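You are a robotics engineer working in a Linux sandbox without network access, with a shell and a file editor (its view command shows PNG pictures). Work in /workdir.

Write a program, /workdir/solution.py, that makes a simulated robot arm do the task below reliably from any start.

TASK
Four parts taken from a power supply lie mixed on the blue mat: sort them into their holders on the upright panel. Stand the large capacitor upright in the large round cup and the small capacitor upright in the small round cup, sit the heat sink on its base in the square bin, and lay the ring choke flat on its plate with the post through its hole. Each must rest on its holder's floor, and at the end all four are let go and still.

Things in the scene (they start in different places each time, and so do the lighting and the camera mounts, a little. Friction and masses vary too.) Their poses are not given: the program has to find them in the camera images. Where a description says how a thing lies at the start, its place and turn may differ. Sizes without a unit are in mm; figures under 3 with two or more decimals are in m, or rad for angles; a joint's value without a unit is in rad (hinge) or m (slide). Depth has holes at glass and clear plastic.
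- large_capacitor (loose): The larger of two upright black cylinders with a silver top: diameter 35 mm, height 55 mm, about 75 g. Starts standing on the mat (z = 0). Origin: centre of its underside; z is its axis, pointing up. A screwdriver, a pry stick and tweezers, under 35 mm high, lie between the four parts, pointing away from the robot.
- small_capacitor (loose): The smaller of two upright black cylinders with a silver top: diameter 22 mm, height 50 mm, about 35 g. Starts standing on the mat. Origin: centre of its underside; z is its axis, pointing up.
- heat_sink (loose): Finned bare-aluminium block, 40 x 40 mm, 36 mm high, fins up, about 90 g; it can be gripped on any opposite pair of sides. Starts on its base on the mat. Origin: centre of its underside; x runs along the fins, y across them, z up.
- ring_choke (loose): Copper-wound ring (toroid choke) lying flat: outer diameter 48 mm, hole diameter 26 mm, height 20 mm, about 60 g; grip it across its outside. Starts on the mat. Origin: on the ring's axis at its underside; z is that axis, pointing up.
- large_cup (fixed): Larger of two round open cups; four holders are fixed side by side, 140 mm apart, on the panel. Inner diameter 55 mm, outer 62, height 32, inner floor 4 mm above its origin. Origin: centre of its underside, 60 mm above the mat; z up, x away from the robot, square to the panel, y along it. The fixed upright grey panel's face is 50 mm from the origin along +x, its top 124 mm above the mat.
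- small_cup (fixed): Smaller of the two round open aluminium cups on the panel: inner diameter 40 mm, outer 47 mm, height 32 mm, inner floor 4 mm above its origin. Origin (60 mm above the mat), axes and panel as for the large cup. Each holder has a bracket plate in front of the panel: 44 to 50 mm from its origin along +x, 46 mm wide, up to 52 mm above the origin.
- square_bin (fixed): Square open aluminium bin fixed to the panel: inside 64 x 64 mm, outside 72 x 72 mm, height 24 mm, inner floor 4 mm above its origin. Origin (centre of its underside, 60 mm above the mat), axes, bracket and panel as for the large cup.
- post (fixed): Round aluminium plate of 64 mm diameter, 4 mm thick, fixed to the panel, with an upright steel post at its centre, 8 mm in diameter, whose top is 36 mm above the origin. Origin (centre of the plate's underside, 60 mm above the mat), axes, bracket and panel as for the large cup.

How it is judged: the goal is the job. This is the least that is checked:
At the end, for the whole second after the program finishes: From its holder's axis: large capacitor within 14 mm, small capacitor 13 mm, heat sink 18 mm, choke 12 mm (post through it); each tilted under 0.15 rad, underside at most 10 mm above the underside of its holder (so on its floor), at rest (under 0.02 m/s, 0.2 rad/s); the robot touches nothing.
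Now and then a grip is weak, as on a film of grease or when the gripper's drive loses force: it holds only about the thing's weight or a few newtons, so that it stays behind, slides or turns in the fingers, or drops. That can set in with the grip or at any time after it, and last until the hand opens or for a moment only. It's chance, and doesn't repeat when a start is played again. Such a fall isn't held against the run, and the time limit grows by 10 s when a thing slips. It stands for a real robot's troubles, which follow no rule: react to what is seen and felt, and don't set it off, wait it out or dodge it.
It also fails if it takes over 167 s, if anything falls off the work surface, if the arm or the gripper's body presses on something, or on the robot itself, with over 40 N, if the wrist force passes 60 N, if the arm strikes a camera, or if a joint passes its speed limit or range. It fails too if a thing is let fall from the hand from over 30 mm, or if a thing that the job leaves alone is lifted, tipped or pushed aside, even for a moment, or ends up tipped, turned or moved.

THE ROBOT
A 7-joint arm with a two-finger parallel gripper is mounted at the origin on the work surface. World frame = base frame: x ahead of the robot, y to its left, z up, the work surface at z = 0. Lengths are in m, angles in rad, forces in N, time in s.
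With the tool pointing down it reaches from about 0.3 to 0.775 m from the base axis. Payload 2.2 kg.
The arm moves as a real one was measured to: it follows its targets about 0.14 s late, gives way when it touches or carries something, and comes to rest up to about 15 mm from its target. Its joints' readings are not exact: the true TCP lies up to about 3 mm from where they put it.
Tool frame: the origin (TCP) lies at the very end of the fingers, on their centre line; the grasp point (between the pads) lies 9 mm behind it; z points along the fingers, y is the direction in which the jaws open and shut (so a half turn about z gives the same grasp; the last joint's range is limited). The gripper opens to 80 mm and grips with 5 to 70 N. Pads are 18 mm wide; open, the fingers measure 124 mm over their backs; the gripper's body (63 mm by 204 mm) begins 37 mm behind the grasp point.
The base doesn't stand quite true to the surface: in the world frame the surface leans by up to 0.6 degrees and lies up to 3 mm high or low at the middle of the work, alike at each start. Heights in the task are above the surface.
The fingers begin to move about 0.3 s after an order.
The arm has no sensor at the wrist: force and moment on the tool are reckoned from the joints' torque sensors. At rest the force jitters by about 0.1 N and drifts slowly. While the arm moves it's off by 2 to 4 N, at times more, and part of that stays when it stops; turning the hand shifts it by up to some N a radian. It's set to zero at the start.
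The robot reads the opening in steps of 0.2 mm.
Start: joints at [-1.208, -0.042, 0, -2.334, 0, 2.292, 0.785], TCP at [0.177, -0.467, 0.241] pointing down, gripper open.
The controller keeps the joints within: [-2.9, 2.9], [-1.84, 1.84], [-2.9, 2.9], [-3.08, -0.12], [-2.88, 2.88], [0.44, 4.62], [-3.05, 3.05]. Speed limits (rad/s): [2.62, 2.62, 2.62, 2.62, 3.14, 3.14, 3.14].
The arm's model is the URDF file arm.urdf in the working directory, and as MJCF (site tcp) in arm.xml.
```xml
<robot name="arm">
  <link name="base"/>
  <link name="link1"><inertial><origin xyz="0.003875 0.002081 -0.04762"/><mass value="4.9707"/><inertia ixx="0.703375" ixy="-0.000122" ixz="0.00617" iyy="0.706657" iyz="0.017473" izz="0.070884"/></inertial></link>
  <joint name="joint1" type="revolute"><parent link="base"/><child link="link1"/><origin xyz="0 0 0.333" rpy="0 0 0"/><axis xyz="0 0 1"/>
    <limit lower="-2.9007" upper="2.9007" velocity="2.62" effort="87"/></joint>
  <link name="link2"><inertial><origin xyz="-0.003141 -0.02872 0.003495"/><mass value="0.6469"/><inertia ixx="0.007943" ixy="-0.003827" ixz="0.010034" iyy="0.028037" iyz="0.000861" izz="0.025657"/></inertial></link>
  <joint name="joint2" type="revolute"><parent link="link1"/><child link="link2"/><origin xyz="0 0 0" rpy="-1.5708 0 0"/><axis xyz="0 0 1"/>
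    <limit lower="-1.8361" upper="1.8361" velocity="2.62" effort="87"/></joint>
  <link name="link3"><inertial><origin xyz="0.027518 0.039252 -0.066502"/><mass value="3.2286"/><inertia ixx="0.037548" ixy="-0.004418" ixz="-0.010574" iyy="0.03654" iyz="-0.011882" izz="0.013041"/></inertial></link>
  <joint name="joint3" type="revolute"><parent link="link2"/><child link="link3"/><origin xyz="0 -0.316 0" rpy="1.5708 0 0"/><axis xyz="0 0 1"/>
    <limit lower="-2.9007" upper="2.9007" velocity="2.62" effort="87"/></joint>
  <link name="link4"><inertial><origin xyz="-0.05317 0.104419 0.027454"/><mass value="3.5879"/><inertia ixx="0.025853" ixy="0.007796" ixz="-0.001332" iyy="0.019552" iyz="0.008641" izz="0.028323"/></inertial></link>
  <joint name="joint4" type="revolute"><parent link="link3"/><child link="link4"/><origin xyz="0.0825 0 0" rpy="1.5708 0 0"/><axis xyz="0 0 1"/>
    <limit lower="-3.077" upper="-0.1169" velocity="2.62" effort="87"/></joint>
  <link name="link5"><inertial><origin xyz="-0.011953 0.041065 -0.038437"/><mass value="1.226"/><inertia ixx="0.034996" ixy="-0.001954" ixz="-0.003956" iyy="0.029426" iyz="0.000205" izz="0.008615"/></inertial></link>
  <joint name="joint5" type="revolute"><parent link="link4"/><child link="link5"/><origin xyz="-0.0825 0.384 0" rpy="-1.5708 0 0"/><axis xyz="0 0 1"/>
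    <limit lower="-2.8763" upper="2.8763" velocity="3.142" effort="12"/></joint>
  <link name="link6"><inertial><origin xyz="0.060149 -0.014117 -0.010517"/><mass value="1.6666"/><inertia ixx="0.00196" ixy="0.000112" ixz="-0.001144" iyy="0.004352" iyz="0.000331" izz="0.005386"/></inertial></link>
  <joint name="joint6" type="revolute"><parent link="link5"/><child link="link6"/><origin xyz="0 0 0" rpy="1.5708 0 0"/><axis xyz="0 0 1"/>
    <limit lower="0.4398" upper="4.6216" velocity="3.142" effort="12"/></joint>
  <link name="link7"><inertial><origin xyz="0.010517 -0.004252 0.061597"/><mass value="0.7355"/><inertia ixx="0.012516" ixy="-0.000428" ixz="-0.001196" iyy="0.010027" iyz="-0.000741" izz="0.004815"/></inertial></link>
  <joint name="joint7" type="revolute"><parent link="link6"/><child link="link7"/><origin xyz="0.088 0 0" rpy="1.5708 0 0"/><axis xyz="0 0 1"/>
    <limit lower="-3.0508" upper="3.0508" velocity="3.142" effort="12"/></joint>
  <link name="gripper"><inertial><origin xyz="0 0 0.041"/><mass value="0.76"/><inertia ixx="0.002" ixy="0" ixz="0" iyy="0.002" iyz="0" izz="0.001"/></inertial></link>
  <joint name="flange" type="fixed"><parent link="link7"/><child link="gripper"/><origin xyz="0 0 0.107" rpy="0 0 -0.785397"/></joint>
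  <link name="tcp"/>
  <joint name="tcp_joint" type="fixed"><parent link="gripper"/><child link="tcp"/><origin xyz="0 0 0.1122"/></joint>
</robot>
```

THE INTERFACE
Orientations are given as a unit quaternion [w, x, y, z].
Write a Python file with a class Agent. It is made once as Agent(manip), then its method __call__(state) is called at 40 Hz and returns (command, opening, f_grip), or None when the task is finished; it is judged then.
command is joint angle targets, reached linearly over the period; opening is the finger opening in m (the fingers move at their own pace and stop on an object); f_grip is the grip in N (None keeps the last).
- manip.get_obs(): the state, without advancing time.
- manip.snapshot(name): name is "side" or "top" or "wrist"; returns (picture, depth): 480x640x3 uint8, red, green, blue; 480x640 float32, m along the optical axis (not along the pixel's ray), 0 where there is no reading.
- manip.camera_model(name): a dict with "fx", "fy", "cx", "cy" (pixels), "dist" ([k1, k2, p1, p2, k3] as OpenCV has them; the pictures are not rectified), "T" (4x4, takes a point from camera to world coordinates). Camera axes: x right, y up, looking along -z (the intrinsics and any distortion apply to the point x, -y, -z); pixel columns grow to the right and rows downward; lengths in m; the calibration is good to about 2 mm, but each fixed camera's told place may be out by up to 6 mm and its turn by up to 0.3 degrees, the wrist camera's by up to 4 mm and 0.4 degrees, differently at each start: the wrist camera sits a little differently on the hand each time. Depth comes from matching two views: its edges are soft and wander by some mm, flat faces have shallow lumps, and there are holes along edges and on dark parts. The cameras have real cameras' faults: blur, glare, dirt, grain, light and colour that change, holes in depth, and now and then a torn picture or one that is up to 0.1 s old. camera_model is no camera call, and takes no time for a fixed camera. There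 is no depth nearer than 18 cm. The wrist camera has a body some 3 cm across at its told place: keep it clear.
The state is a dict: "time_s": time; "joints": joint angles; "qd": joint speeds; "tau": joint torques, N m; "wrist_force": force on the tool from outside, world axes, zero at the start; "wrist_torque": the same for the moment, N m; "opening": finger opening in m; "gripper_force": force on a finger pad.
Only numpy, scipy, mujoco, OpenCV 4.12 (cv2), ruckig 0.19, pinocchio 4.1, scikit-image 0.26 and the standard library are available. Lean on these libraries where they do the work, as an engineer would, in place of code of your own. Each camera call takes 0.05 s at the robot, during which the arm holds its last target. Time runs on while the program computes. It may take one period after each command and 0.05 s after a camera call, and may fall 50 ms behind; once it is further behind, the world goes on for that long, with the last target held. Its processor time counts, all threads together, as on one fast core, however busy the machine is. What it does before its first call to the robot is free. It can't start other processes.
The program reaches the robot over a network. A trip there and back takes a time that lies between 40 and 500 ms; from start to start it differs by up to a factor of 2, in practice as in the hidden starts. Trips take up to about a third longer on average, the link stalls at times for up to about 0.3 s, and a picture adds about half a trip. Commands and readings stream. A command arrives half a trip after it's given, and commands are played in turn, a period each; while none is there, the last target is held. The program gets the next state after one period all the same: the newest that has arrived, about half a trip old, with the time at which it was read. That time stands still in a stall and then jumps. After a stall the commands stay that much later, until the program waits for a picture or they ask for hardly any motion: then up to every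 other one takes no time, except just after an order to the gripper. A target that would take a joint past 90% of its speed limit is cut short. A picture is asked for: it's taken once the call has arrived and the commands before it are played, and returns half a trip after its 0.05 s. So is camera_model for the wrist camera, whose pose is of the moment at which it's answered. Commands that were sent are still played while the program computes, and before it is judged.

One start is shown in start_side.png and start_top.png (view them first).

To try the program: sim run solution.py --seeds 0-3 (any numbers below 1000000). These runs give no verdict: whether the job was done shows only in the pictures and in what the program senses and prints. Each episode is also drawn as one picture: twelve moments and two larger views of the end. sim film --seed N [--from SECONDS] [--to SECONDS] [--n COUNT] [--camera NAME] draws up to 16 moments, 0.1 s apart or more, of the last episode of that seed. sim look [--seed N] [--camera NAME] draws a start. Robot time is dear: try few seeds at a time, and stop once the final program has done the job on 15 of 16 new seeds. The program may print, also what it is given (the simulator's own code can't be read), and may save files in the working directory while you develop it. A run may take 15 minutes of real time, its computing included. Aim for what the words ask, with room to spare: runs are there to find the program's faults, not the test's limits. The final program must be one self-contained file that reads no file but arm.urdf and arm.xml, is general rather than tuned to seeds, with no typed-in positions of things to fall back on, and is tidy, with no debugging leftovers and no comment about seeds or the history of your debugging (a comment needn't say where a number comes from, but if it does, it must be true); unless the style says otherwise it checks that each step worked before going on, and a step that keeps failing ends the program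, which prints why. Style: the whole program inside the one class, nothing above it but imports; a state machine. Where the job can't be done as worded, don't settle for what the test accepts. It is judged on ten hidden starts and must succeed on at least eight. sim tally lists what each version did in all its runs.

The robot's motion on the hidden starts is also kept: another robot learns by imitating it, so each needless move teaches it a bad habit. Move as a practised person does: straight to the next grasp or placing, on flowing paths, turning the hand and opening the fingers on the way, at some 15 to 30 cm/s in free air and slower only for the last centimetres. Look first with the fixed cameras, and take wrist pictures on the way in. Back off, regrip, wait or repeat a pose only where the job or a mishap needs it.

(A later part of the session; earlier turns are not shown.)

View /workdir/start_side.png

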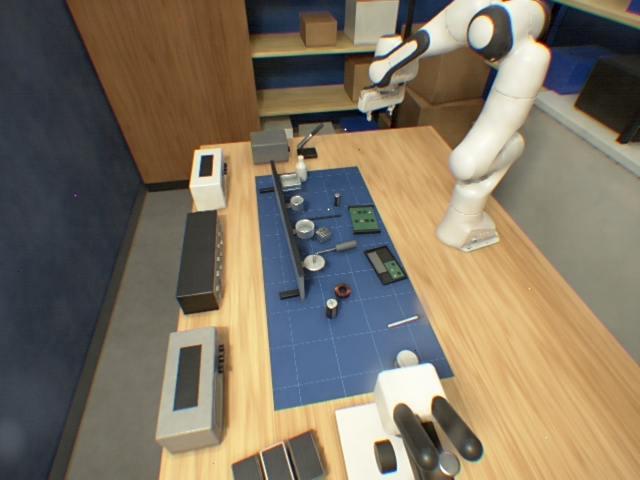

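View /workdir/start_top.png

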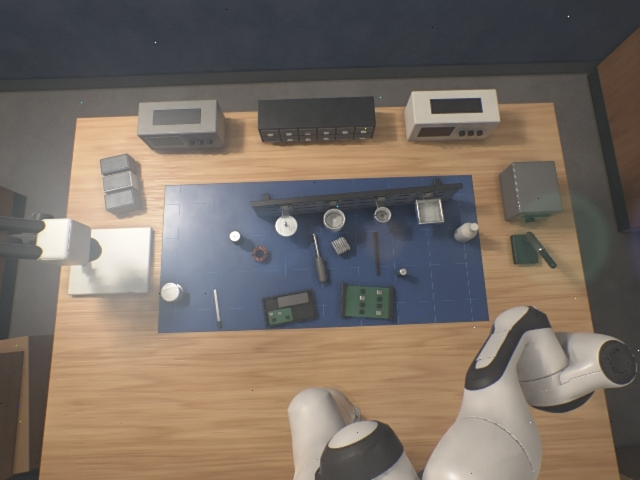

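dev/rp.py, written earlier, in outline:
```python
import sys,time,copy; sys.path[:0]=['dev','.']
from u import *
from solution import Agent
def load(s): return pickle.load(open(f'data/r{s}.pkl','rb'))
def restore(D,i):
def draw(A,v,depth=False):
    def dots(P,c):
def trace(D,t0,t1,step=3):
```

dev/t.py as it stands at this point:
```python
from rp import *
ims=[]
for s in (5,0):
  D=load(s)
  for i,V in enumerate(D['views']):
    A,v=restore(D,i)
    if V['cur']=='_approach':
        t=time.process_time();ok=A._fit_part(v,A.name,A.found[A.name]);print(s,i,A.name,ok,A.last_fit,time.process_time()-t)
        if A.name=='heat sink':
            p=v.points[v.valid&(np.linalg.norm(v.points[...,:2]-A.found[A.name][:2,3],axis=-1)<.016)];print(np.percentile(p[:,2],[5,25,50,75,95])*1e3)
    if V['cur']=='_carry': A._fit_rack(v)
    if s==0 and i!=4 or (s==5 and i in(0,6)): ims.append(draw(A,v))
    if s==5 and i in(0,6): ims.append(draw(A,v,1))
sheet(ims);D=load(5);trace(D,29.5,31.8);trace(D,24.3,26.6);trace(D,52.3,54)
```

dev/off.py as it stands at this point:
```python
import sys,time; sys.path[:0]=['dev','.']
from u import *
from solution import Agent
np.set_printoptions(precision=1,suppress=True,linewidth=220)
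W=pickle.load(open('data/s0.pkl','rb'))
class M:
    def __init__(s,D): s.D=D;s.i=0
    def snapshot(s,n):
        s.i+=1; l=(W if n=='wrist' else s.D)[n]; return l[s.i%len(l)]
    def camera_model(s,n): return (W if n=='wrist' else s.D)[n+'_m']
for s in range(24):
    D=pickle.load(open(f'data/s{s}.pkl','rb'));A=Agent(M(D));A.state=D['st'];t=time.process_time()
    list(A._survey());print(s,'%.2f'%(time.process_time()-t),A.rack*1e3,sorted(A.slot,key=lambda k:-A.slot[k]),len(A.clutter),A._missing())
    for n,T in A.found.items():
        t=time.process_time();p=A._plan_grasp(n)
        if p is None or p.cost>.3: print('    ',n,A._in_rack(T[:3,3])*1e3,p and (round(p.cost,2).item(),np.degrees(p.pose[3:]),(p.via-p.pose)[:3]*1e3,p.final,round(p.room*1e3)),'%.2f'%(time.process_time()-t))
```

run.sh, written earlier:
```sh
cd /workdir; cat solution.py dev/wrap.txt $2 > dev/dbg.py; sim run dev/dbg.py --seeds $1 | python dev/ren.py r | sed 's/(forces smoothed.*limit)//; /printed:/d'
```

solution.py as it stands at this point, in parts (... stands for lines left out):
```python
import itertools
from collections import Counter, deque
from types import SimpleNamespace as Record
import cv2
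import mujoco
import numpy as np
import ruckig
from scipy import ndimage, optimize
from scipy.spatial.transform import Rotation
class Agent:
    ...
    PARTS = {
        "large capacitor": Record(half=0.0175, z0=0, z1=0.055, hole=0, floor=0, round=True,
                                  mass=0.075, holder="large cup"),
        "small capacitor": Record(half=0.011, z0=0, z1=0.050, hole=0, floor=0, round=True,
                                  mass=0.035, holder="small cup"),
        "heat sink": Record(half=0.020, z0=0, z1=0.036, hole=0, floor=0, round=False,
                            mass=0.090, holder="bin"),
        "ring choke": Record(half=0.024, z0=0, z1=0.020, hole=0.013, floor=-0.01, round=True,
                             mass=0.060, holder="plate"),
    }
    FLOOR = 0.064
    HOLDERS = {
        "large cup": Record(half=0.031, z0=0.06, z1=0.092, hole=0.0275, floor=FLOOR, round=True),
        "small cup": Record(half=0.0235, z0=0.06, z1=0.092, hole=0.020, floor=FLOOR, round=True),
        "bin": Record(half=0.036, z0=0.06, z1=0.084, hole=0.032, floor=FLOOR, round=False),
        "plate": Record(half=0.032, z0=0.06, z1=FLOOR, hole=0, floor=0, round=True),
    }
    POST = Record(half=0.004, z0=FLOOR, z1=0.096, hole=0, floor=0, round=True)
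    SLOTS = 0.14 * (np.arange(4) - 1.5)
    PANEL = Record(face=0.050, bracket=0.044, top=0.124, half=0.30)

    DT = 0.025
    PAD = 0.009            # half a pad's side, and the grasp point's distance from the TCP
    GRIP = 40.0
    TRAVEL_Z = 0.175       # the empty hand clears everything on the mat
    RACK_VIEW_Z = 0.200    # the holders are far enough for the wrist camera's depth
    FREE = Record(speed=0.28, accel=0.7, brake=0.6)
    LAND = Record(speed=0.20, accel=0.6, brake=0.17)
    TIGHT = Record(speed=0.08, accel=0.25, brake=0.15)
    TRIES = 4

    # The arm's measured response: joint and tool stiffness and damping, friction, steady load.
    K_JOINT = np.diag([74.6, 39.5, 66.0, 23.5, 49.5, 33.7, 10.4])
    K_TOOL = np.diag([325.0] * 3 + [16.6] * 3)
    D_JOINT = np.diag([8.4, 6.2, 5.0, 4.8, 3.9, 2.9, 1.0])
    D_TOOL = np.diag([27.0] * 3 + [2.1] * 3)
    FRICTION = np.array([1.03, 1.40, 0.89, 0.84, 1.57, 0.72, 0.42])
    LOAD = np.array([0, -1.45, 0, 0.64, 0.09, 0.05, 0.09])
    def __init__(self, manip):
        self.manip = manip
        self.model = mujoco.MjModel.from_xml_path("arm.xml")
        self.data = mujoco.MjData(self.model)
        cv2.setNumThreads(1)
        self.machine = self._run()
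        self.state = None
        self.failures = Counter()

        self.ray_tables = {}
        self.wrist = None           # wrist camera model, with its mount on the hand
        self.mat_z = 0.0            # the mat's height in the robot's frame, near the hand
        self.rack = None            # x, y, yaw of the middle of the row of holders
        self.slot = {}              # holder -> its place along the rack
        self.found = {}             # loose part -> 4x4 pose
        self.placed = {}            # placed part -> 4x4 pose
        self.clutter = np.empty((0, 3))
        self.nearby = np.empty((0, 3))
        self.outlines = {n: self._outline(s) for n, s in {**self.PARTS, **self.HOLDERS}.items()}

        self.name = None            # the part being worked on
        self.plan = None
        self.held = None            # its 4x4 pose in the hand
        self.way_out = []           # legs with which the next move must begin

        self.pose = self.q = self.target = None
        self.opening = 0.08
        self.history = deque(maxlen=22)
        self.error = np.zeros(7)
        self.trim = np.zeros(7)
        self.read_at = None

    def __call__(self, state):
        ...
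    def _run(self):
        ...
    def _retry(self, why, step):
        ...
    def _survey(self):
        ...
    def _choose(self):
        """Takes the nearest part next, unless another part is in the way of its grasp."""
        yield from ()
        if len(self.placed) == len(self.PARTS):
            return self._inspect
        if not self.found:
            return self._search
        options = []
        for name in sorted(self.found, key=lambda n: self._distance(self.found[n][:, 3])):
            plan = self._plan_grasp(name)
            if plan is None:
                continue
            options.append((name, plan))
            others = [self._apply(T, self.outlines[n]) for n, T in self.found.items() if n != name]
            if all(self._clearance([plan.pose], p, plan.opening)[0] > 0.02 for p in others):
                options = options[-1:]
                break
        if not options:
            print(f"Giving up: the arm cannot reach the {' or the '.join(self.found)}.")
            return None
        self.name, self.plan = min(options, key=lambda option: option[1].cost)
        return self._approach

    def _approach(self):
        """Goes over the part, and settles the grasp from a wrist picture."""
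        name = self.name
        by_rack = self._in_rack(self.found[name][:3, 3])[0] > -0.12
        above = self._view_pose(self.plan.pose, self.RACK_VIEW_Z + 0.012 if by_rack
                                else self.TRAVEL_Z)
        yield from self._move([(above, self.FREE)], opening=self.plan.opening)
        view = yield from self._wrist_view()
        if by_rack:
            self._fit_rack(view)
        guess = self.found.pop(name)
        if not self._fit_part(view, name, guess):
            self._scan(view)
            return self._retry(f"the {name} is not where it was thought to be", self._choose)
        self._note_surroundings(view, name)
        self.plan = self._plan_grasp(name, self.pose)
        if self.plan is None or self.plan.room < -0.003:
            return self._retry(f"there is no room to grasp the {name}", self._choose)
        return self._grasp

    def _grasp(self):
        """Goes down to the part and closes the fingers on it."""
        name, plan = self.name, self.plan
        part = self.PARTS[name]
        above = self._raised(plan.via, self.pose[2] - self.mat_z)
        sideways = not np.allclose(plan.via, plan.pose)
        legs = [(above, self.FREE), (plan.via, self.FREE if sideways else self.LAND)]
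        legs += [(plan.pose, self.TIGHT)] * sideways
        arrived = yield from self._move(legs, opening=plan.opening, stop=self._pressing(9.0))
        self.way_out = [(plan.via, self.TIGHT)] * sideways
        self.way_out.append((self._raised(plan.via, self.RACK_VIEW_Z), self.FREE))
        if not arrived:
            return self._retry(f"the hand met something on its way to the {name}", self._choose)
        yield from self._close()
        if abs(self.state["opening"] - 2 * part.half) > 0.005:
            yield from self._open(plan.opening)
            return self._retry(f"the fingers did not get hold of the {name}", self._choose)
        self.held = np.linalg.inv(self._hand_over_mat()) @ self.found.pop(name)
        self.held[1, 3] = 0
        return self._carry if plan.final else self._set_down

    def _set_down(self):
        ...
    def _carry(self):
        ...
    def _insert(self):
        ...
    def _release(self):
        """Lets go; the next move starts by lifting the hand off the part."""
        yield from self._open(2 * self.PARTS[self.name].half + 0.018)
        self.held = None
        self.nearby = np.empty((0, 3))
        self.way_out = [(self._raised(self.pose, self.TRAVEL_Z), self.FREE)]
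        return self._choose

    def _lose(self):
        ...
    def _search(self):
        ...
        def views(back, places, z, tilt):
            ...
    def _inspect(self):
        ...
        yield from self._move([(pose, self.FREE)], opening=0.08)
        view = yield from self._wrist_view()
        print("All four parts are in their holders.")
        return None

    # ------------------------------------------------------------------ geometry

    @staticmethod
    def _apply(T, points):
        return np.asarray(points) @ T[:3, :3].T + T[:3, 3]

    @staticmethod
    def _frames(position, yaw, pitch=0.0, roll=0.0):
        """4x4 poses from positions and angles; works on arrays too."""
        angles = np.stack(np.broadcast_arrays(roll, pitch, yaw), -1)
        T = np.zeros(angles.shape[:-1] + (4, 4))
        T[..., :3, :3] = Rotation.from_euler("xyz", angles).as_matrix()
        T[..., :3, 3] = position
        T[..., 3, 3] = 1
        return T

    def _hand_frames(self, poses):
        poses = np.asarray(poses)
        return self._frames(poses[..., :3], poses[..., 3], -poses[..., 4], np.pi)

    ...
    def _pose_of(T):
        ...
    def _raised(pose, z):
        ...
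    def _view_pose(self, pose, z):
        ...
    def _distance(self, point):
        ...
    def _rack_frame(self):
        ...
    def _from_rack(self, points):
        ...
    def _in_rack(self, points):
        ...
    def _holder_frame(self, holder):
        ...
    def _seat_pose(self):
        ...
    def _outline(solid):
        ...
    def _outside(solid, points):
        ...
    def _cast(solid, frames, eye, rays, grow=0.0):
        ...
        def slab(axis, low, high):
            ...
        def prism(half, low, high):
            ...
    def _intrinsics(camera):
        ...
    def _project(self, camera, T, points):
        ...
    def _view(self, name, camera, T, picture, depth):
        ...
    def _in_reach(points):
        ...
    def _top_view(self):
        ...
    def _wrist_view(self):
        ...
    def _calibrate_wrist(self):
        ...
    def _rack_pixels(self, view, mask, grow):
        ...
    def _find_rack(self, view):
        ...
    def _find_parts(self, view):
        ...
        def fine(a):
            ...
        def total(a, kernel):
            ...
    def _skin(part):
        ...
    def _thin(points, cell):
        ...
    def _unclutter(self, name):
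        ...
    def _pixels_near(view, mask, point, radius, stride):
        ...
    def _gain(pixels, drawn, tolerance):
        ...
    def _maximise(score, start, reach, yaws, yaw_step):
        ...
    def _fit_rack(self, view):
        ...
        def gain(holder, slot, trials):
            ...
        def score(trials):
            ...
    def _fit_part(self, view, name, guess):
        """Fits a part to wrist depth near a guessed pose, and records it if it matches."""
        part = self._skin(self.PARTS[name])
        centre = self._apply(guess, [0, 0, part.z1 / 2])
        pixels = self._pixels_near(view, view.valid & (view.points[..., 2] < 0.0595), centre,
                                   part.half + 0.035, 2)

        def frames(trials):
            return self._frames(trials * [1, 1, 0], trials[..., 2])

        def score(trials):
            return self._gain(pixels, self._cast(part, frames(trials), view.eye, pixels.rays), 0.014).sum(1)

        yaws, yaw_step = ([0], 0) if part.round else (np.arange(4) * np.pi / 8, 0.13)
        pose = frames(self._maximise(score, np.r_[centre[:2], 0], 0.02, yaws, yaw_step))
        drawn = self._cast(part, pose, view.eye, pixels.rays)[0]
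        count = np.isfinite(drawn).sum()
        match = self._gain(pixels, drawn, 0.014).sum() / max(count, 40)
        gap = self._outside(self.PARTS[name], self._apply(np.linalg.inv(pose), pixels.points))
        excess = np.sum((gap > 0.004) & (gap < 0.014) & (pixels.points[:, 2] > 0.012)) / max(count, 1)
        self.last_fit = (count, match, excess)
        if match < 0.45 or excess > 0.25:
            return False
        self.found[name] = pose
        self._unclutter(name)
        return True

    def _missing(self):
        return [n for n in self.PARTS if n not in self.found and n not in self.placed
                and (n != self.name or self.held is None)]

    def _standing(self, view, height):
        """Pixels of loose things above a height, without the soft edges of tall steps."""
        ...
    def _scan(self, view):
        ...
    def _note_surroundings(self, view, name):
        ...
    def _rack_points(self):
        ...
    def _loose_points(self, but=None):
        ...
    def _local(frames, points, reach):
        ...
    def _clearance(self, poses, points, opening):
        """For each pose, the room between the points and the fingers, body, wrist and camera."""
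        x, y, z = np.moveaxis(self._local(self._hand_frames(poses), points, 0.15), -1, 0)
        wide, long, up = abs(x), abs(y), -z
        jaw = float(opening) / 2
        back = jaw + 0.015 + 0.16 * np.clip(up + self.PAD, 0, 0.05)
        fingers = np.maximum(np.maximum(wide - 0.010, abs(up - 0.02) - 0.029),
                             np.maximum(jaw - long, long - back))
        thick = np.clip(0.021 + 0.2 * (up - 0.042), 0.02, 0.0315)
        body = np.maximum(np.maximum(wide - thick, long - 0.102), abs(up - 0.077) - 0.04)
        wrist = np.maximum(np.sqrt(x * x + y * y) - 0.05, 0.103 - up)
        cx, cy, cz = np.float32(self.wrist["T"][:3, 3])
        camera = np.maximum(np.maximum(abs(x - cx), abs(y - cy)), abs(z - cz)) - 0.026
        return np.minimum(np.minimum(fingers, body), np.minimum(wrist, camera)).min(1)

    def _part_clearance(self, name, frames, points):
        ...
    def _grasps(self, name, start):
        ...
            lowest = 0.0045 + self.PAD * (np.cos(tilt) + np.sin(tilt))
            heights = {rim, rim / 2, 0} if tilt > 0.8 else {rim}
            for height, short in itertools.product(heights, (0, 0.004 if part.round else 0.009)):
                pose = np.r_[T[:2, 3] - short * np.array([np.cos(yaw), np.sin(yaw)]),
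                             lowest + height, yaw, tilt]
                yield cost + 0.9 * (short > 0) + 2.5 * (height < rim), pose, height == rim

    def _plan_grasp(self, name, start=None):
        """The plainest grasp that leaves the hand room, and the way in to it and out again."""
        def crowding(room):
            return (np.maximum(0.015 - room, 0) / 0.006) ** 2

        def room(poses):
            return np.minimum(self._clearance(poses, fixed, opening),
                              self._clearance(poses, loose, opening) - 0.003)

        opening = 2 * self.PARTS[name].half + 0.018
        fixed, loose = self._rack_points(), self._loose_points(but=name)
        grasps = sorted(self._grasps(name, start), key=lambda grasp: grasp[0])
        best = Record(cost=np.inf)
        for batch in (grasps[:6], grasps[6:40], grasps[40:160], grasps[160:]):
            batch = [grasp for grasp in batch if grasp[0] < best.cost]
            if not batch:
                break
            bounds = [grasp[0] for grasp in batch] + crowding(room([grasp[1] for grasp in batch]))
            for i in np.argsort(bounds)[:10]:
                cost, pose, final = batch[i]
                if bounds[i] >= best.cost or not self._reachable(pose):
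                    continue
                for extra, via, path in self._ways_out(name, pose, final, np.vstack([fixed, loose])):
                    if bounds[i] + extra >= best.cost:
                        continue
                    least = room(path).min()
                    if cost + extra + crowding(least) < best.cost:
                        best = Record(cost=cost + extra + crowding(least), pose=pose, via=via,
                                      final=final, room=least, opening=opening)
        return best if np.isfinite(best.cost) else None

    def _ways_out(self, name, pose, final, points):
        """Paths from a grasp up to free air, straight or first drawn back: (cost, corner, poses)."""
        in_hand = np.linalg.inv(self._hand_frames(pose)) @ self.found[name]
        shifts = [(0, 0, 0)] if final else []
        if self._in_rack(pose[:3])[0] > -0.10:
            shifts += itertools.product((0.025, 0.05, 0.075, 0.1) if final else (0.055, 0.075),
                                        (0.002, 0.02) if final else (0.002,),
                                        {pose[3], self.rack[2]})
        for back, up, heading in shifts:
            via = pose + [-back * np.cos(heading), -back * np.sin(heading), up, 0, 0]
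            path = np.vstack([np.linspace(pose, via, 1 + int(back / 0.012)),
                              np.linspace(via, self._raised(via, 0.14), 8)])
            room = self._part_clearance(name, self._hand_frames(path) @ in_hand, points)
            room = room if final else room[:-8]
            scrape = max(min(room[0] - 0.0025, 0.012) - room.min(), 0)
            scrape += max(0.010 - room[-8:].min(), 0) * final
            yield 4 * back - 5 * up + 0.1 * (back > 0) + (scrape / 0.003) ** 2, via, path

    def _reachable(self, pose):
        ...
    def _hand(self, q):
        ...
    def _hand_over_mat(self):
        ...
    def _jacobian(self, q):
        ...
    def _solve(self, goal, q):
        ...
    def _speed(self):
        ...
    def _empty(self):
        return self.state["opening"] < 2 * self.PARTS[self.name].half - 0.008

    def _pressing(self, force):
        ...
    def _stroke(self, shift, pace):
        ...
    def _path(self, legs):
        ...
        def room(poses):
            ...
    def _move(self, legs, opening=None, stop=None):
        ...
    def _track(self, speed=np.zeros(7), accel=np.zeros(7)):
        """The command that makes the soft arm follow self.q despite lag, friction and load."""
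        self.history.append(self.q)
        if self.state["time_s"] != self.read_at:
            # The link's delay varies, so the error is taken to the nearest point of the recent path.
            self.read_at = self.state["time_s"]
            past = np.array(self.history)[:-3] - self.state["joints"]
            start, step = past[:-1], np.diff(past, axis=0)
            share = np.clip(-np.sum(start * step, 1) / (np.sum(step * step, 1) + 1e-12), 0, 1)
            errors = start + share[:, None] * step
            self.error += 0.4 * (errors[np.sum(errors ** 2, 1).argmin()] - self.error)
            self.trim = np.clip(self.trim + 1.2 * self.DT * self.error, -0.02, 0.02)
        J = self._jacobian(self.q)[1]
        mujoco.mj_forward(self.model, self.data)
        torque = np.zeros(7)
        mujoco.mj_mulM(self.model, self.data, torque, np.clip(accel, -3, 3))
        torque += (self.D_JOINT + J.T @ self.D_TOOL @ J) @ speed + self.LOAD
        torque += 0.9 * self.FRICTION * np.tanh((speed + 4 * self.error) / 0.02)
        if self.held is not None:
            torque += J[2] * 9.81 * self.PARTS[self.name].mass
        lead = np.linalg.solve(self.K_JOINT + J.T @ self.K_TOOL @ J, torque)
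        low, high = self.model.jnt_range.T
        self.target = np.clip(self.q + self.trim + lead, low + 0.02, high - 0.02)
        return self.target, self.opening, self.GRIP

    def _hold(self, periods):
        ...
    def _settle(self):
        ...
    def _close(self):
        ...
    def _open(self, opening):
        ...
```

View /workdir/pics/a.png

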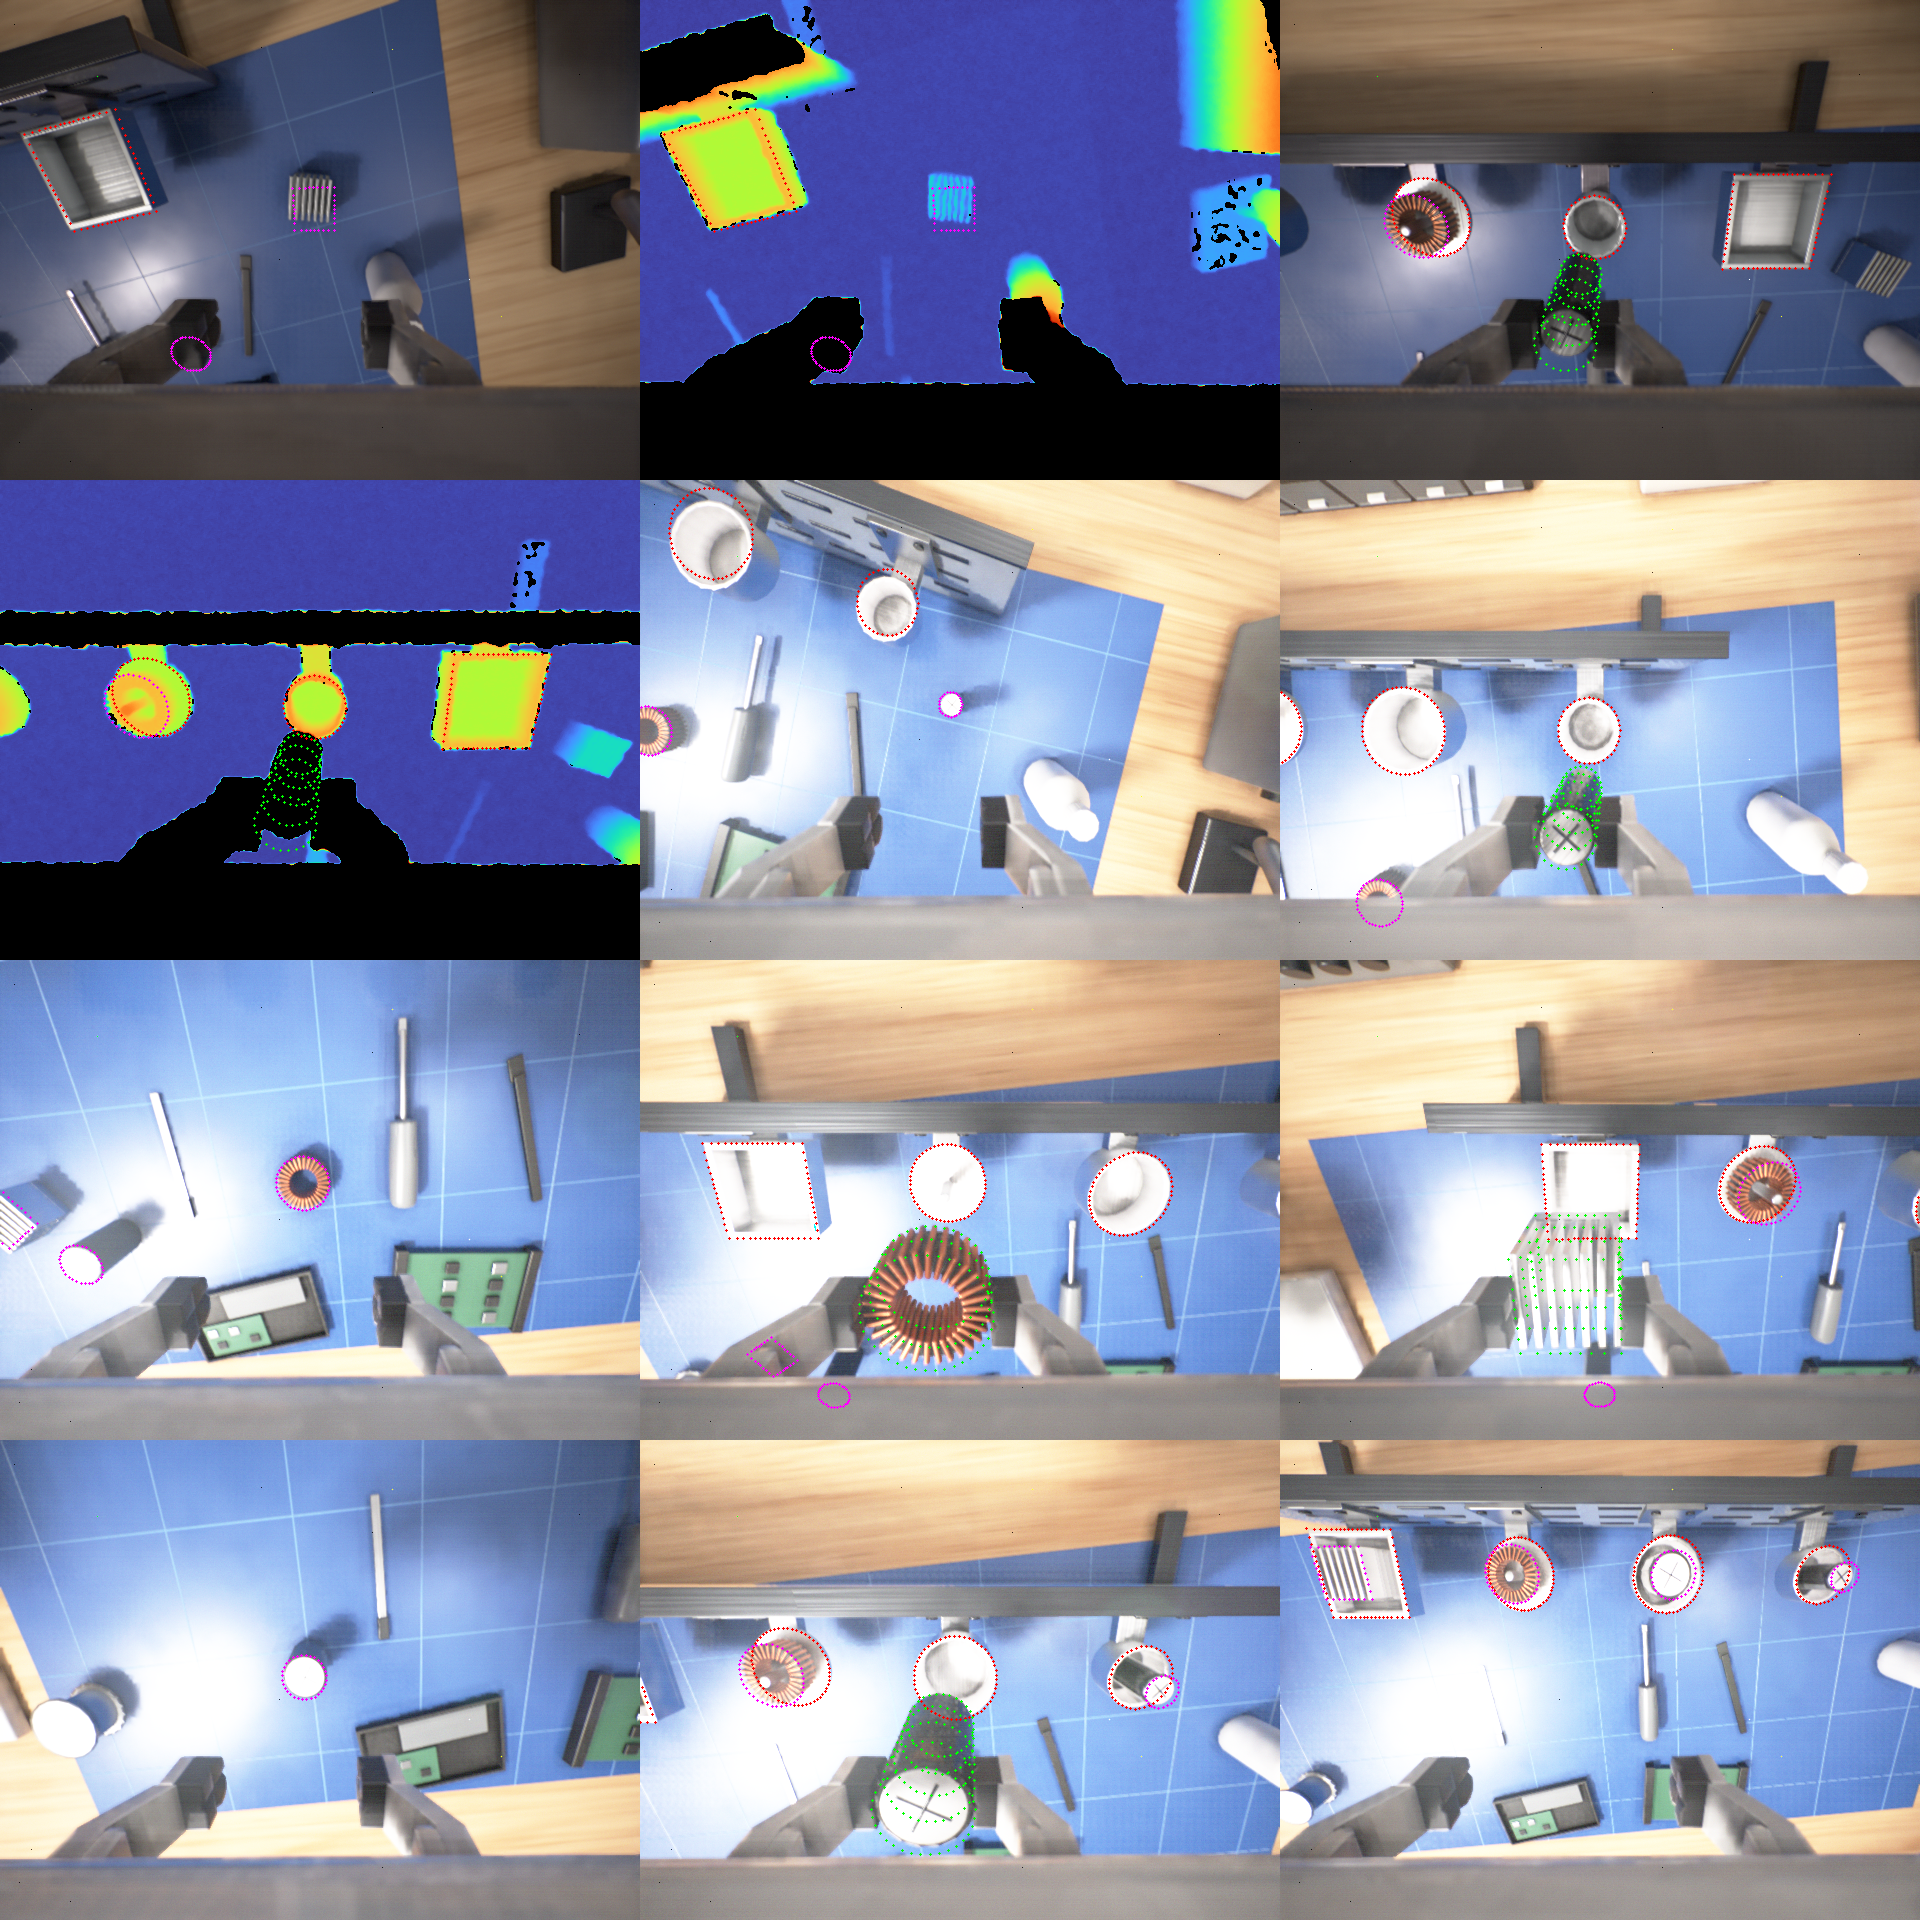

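```bash
cd /workdir; cat >> dev/rp.py <<'E'
def weak(D):
    out=[];last=None
    for st,c,q,cur,op,*_ in D['log']:
        w=cur in('_carry','_insert','_set_down') and st['gripper_force']<30
        if w:
            if not last: out.append([cur,round(st['time_s'],2),0,[],[]])
            out[-1][2]=round(st['time_s'],2);out[-1][3].append(st['gripper_force']);out[-1][4].append(st['opening']*1e3)
        last=w
    for o in out: print('  weak',o[:3],np.array(o[3])[::max(1,len(o[3])//10)],np.array(o[4])[::max(1,len(o[3])//10)])
E
cat > dev/t.py <<'E'
from rp import *
for s in (5,0): weak(load(s))
E
python dev/t.py
```

```text
  weak ['_carry', 26.52, 26.62] [30.  12.6  4.1  3.1  2.5] [21.1 21.5 21.8 21.8 21.8]
  weak ['_carry', 50.68, 50.75] [16.9  9.4  7.7  7.3] [39.9 39.9 39.9 39.9]
```

```bash
cd /workdir; cat > dev/ed.py <<'E'
class Ed:
    def __enter__(s): s.t=open('/workdir/solution.py').read(); return s
    def __exit__(s,e,*a):
        if e is None: open('/workdir/solution.py','w').write(s.t)
    def r(s,a,b):
        assert s.t.count(a)==1,(s.t.count(a),a); s.t=s.t.replace(a,b)
    def f(s,name,new):
        import re
        i=s.t.index(f'    def {name}(')
        if s.t[:i].endswith('    @staticmethod\n'): i0=i-len('    @staticmethod\n')
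        else: i0=i
        m=re.search(r'\n\n    (def |@|# ---)',s.t[i:]); j=i+m.start() if m else len(s.t)-1
        s.t=s.t[:i0]+new.strip('\n')+s.t[j:]
E
cat > dev/e.py <<'E'
from ed import Ed
with Ed() as e:
    e.r('''        self.trim = np.zeros(7)
''','''        self.trim = np.zeros(7)
        self.sliding = np.zeros(7)  # the way each joint has lately been going, from -1 to 1
''')
    e.r('''        torque += 0.9 * self.FRICTION * np.tanh((speed + 4 * self.error) / 0.02)
''','''        self.sliding += (np.sign(speed) - self.sliding) * np.minimum(abs(speed) / 0.03, 0.5)
        self.sliding *= 0.98
        torque += self.FRICTION * np.clip(self.sliding + self.error / 0.005, -1, 1)
''')
    e.r("LAND = Record(speed=0.20, accel=0.6, brake=0.17)","LAND = Record(speed=0.20, accel=0.6, brake=0.14)")
    e.r('''        pixels = self._pixels_near(view, view.valid & (view.points[..., 2] < 0.0595), centre,''','''        if not part.round:
            view = self._bridged(view)
        pixels = self._pixels_near(view, view.valid & (view.points[..., 2] < 0.0595), centre,''')
    e.r('''    def _missing(self):''','''    @staticmethod
    def _bridged(view):
        """The view with narrow grooves, such as those between fins, filled in."""
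        depth = cv2.morphologyEx(np.where(view.valid, view.depth, np.float32(2)), cv2.MORPH_OPEN,
                                 cv2.getStructuringElement(cv2.MORPH_ELLIPSE, (9, 9)))
        points = view.rays * depth[..., None] + np.float32(view.eye)
        return Record(**{**vars(view), "depth": depth, "points": points})

    def _missing(self):''')
    e.r("match = self._gain(pixels, drawn, 0.014).sum() / max(count, 40)","match = np.sum((abs(drawn - pixels.depth) < 0.008) & (pixels.points[:, 2] > 0.004)) / max(count, 40)")
    e.r("match < 0.45","match < 0.55")
    e.f('_grasps','''
    def _grasps(self, name):
        """Candidate grasps. A grasp is `final` if the part can go into its holder so held."""
        part, T = self.PARTS[name], self.found[name]
        rim = max(self.HOLDERS[part.holder].z1 - self.FLOOR - 0.002, 0)
        if part.round:
            sides = [(self.rack[2] + yaw, 1) for yaw in np.radians(np.arange(-90, 91, 10))]
        else:
            sides = [(np.arctan2(T[1, 0], T[0, 0]) + i * np.pi / 4, 1.39 if i % 2 else 1)
                     for i in range(-7, 8)]
        for (yaw, span), tilt in itertools.product(sides, np.radians([0, 15, 28, 40, 48, 55])):
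            if abs(yaw - self.rack[2]) > 1.9:
                continue
            heights = {rim, rim / 2, 0} if tilt > 0.8 else {rim}
            shorts = (0, 0.004 if part.round else 0.009) if span == 1 else (0,)
            for height, short in itertools.product(heights, shorts):
                final = height == rim and span == 1
                place = T[:2, 3] - short * np.array([np.cos(yaw), np.sin(yaw)])
                yield Record(pose=np.r_[place, self._lowest(tilt) + height, yaw, tilt], final=final,
                             width=2 * part.half * span, cost=0.4 * abs(yaw - self.rack[2])
                             + 1.3 * tilt + 0.9 * (short > 0) + 2.5 * (not final))

    def _lowest(self, tilt):
        """The grasp point's height at which the fingertips just clear the mat."""
        return 0.0045 + self.PAD * (np.cos(tilt) + abs(np.sin(tilt)))
''')
    e.f('_plan_grasp','''
    def _plan_grasp(self, name, start=None):
        """The plainest grasp that leaves the hand room, and the way in to it and out again."""
        def crowding(room):
            return (np.maximum(0.015 - room, 0) / 0.006) ** 2

        def room(poses, opening):
            return np.minimum(self._clearance(poses, fixed, opening),
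                              self._clearance(poses, loose, opening) - 0.003)

        fixed, loose = self._rack_points(), self._loose_points(but=name)
        grasps = []
        for grasp in self._grasps(name):
            change = 0 if start is None else abs(grasp.pose - start)[3:] @ [0.4, 0.6]
            grasps += [Record(**{**vars(grasp), "opening": grasp.width + play,
                                 "cost": grasp.cost + change + cost})
                       for play, cost in ((0.018, 0), (0.010, 1.2))]
        grasps.sort(key=lambda grasp: grasp.cost)
        best = Record(cost=np.inf)
        for first, last in itertools.pairwise((0, 6, 40, 160, 400, None)):
            batch = [grasp for grasp in grasps[first:last] if grasp.cost < best.cost]
            if not batch:
                break
            bounds = [g.cost for g in batch] + crowding(room([g.pose for g in batch],
                                                             [[g.opening] for g in batch]))
            for i in np.argsort(bounds)[:25]:
                grasp = batch[i]
                if bounds[i] >= best.cost or not self._reachable(grasp.pose):
                    continue
                for extra, via, path in self._ways_out(name, grasp, np.vstack([fixed, loose])):
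                    if bounds[i] + extra < best.cost:
                        least = room(path, grasp.opening).min()
                        cost = grasp.cost + extra + crowding(least)
                        if cost < best.cost and self._reachable(via):
                            best = Record(**{**vars(grasp), "cost": cost, "via": via, "room": least})
        return best if np.isfinite(best.cost) else None
''')
    e.r('''def _ways_out(self, name, pose, final, points):''','''def _ways_out(self, name, grasp, points):''')
    e.r('''        in_hand = np.linalg.inv(self._hand_frames(pose))''','''        pose, final = grasp.pose, grasp.final
        in_hand = np.linalg.inv(self._hand_frames(pose))''')
    e.r("jaw = float(opening) / 2","jaw = np.float32(opening) / 2")
    e.r('''        part = self.PARTS[name]
        above = self._raised(plan.via''','''        above = self._raised(plan.via''')
    e.r('''- 2 * part.half) > 0.005''','''- plan.width) > 0.005''')
    e.r('''self._open(2 * self.PARTS[self.name].half + 0.018)''','''self._open(self.plan.width + 0.018)''')
    e.r('''< 2 * self.PARTS[self.name].half - 0.008''','''< min(self.plan.width, 2 * self.PARTS[self.name].half) - 0.008''')
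E
python dev/e.py; cat >> dev/run.sh <<'E'
python - $1 <<'P'
import sys; sys.path.insert(0,'dev')
from rp import *
a=list(map(int,sys.argv[1].split('-')))
for s in range(a[0],a[-1]+1): print(s); weak(load(s))
P
E
OMP_NUM_THREADS=1 python dev/off.py | grep -A2 -E '^(11|13|14) '; for s in 1 13 16 19; do bash dev/run.sh $s; done
```

```text
11 0.29 [565.9 -13.8 -89.2] ['plate', 'large cup', 'bin', 'small cup'] 4852 ['small capacitor']
     heat sink [-58.6  45.2   0. ] (9.88, array([-45.,  15.]), array([-17.7,  17.7,  20. ]), True, -2) 0.12
12 0.28 [655.3   3.8 -74.9] ['bin', 'large cup', 'plate', 'small cup'] 4960 []
--
13 0.28 [600.5 -66.5 -50.8] ['plate', 'bin', 'small cup', 'large cup'] 4571 []
     small capacitor [-108.1   76.6    0. ] (0.34, array([-2.9, 15. ]), array([0., 0., 0.]), True, 16) 0.02
     large capacitor [-20.5   9.    0. ] (9.62, array([ 7.1, 48. ]), array([-24.8,  -3.1,  20. ]), True, -1) 0.09
--
14 0.28 [634.8 -36.5  77.9] ['plate', 'small cup', 'large cup', 'bin'] 4841 []
     heat sink [ -91.3 -163.4    0. ] (2.86, array([45., 48.]), array([0., 0., 0.]), True, 10) 0.02
15 0.26 [625.9  66.3 -88.1] ['plate', 'bin', 'large cup', 'small cup'] 4623 []
seed 1: ran (35.22 s, 0.57 s of it while the program computed)
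  peaks : {'wrist_N': 30.71, 'joint_speed': 0.91}
      2.9 _approach small capacitor [-279.1 -426.6    0. ] cost 0.0 room 49 [4.9 0. ] [0. 0. 0.] 
      5.3 _grasp err [ 1.4 -0.9  2. ] open 21.1 F 40
     10.4 _insert err [ 1.5 -1.6  1.7] open 21.1 F 40 dFz -1.8 rack [561.4 108.6  93.2] mat 4.1
     12.7 _approach heat sink [-70.2 -97.7   0. ] cost 2.3 room 11 [28.1 48. ] [-22.1 -11.8  20. ] 
     15.4 _grasp err [ 1.4 -2.7  2.6] open 39.2 F 40
     19.6 _insert err [-0.9 -1.2  9.8] open 39.2 F 40 dFz -0.1 rack [560.9 106.6  92.9] mat 4.1
     22.1 _approach ring choke [ -21.6 -252.7    0. ] cost 1.6 room 14 [35.2 48. ] [-20.4 -14.4  20. ] 
     24.6 _grasp err [-0.3 -0.1  0.4] open 47.1 F 40
    30.2 s: the ring choke did not go into its holder.
     30.2 _insert err [ 10.5 -16.4  15.2] open 47.3 F 43 dFz 1.0 rack [560.8 108.   91.4] mat 5.0
    31.7 s: the wrist camera does not show the holders.
    32.3 s: the wrist camera does not show the holders.
    32.8 s: the wrist camera does not show the holders.
    33.3 s: the wrist camera does not show the holders.
    Giving up: the wrist camera does not show the holders, 5 times.
seed 1 drawn, picture: /workdir/pics/film_30_1.png
1 run
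1
seed 13: ran (39.42 s, 2.05 s of it while the program computed)
  peaks : {'wrist_N': 7.06, 'joint_speed': 0.92}
      4.6 _approach small capacitor [-99.1  81.2   0. ] cost 0.6 room 11 [-2.8  0. ] [0. 0. 0.] 
      7.6 _grasp err [ 1.6 -0.6  0.3] open 21.1 F 40
    9.8 s: the small capacitor slipped out of the fingers.
     11.2 _approach small capacitor [-99.5  80.2   0. ] cost 0.7 room 11 [-2.8  0. ] [0. 0. 0.] 
     14.0 _grasp err [ 2.  -0.6  1.2] open 21.1 F 40
     18.3 _insert err [3.2 0.8 3.2] open 21.1 F 40 dFz -0.7 rack [590.2 -71.1 -45.1] mat 2.3
     21.8 _approach ring choke [-129.9  322.6    0. ] cost 0.0 room 39 [-2.6  0. ] [0. 0. 0.] 
     24.6 _grasp err [ 0.4 -0.7  1.7] open 47.3 F 40
     28.7 _insert err [0.9 0.9 1.6] open 47.3 F 40 dFz -0.6 rack [589.7 -70.  -47.8] mat 3.2
    32.2 s: there is no room to grasp the heat sink.
     32.2 _approach heat sink [ -32.7 -120.4    0. ] cost 19.7 room -10 [-34.4  28. ] [0. 0. 0.] 
    34.6 s: there is no room to grasp the large capacitor.
     34.6 _approach large capacitor [-11.3   8.6   0. ] cost 16.8 room -7 [ 7.3 48. ] [-24.8  -3.2  20. ] 
    37.5 s: there is no room to grasp the heat sink.
    Giving up: the arm cannot reach the large capacitor or the heat sink.
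seed 13 drawn, picture: /workdir/pics/film_31_13.png
1 run
13
  weak ['_carry', 7.73, 8.43] [16.8  4.   1.9  1.8  1.8  1.8  1.8  1.8  1.8  0.   0.   0.   0.   0.   0. ] [21.4 21.8 21.8 21.8 21.8 21.8 21.8 21.8 21.7 18.9  7.5  2.2  0.8  0.5  0.5]
seed 16: ran (43.77 s, 0.64 s of it while the program computed)
  peaks : {'wrist_N': 14.86, 'joint_speed': 0.93}
      3.1 _approach ring choke [-215.1 -288.8    0. ] cost 0.4 room 22 [-51.9   0. ] [0. 0. 0.] 
      5.8 _grasp err [ 2.2 -1.4  2.3] open 47.3 F 40
     10.8 _insert err [ 0.8 -1.2  3.1] open 47.3 F 40 dFz 1.2 rack [609.5 -93.5 -29.4] mat 1.4
     13.4 _approach large capacitor [-34.1  81.5   0. ] cost 4.6 room 7 [-11.8  40. ] [-25.    0.8  20. ] 
     15.8 _grasp err [  3.2 -14.9  12.2] open 34.6 F 38
     20.3 _insert err [-0.2 -1.4  7.1] open 34.3 F 39 dFz 1.7 rack [609.1 -94.5 -33. ] mat 2.8
     22.7 _approach small capacitor [-103.8   28.3    0. ] cost 0.2 room 15 [-31.6   0. ] [0. 0. 0.] 
     25.3 _grasp err [ 0.6  0.5 -0.1] open 21.2 F 40
     29.2 _insert err [ 2.3 -0.1  2.7] open 21.2 F 40 dFz -0.6 rack [609.7 -92.  -24.6] mat 3.3
     31.6 _approach heat sink [-174.6  270.8    0. ] cost 0.1 room 14 [1.5 0. ] [0. 0. 0.] 
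     34.1 _grasp err [1.2 0.  1.4] open 39.6 F 40
     39.7 _insert err [2.  1.1 4.1] open 39.6 F 40 dFz 0.4 rack [610.6 -93.5 -29.1] mat 1.1
    All four parts are in their holders.
seed 16 drawn, picture: /workdir/pics/film_32_16.png
1 run
16
seed 19: ran (52.42 s, 1.94 s of it while the program computed)
  peaks : {'wrist_N': 5.32, 'joint_speed': 1.02}
      4.0 _approach heat sink [   1.4 -365.8    0. ] cost 0.1 room 21 [4.8 0. ] [0. 0. 0.] 
      6.8 _grasp err [ 1.9 -1.3  1.5] open 39.6 F 40
     12.1 _insert err [ 0.5 -1.1  1.7] open 39.6 F 40 dFz 4.0 rack [572.8  49.2 -88.7] mat 2.8
     14.2 _approach large capacitor [-116.7  189.9    0. ] cost 0.2 room 20 [-34.8   0. ] [0. 0. 0.] 
     17.0 _grasp err [ 1.1 -0.3  1.3] open 34.3 F 40
     21.5 _insert err [1.3 1.  4.2] open 34.3 F 40 dFz -1.4 rack [575.3  48.2 -87.5] mat 0.9
     24.0 _approach small capacitor [-124.7  -62.7    0. ] cost 0.1 room 13 [-5.  0.] [0. 0. 0.] 
     26.5 _grasp err [ 1.3 -0.1  1.5] open 21.2 F 40
     30.5 _insert err [ 0.1 -1.4  2.4] open 21.2 F 40 dFz -1.0 rack [573.2  48.8 -87.8] mat 2.1
    33.4 s: there is no room to grasp the ring choke.
     33.4 _approach ring choke [ -9.7 -59.    0. ] cost 25.4 room -14 [-45.2  15. ] [-74.7   6.8  20. ] 
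    35.6 s: the ring choke is not where it was thought to be.
     35.6 _approach ring choke [-233.5 -247.7    0. ] cost 24.9 room -14 [-45.2  15. ] [-74.7   6.8  20. ] 
    37.7 s: the ring choke is not where it was thought to be.
     37.7 _approach ring choke [ -9.4 -61.9   0. ] cost 0.3 room 20 [-55.2   0. ] [0. 0. 0.] 
     40.0 _approach ring choke [ -9.5 -58.8   0. ] cost 8.4 room 1 [14.9 55. ] [-72.5 -19.3  20. ] 
     43.1 _grasp err [-0.6 -0.6 -2.7] open 47.1 F 40
     47.9 _insert err [1.2 7.3 3.4] open 47.1 F 40 dFz 2.1 rack [574.7  48.7 -89. ] mat 4.2
    All four parts are in their holders.
seed 19 drawn, picture: /workdir/pics/film_33_19.png
1 run
19
```

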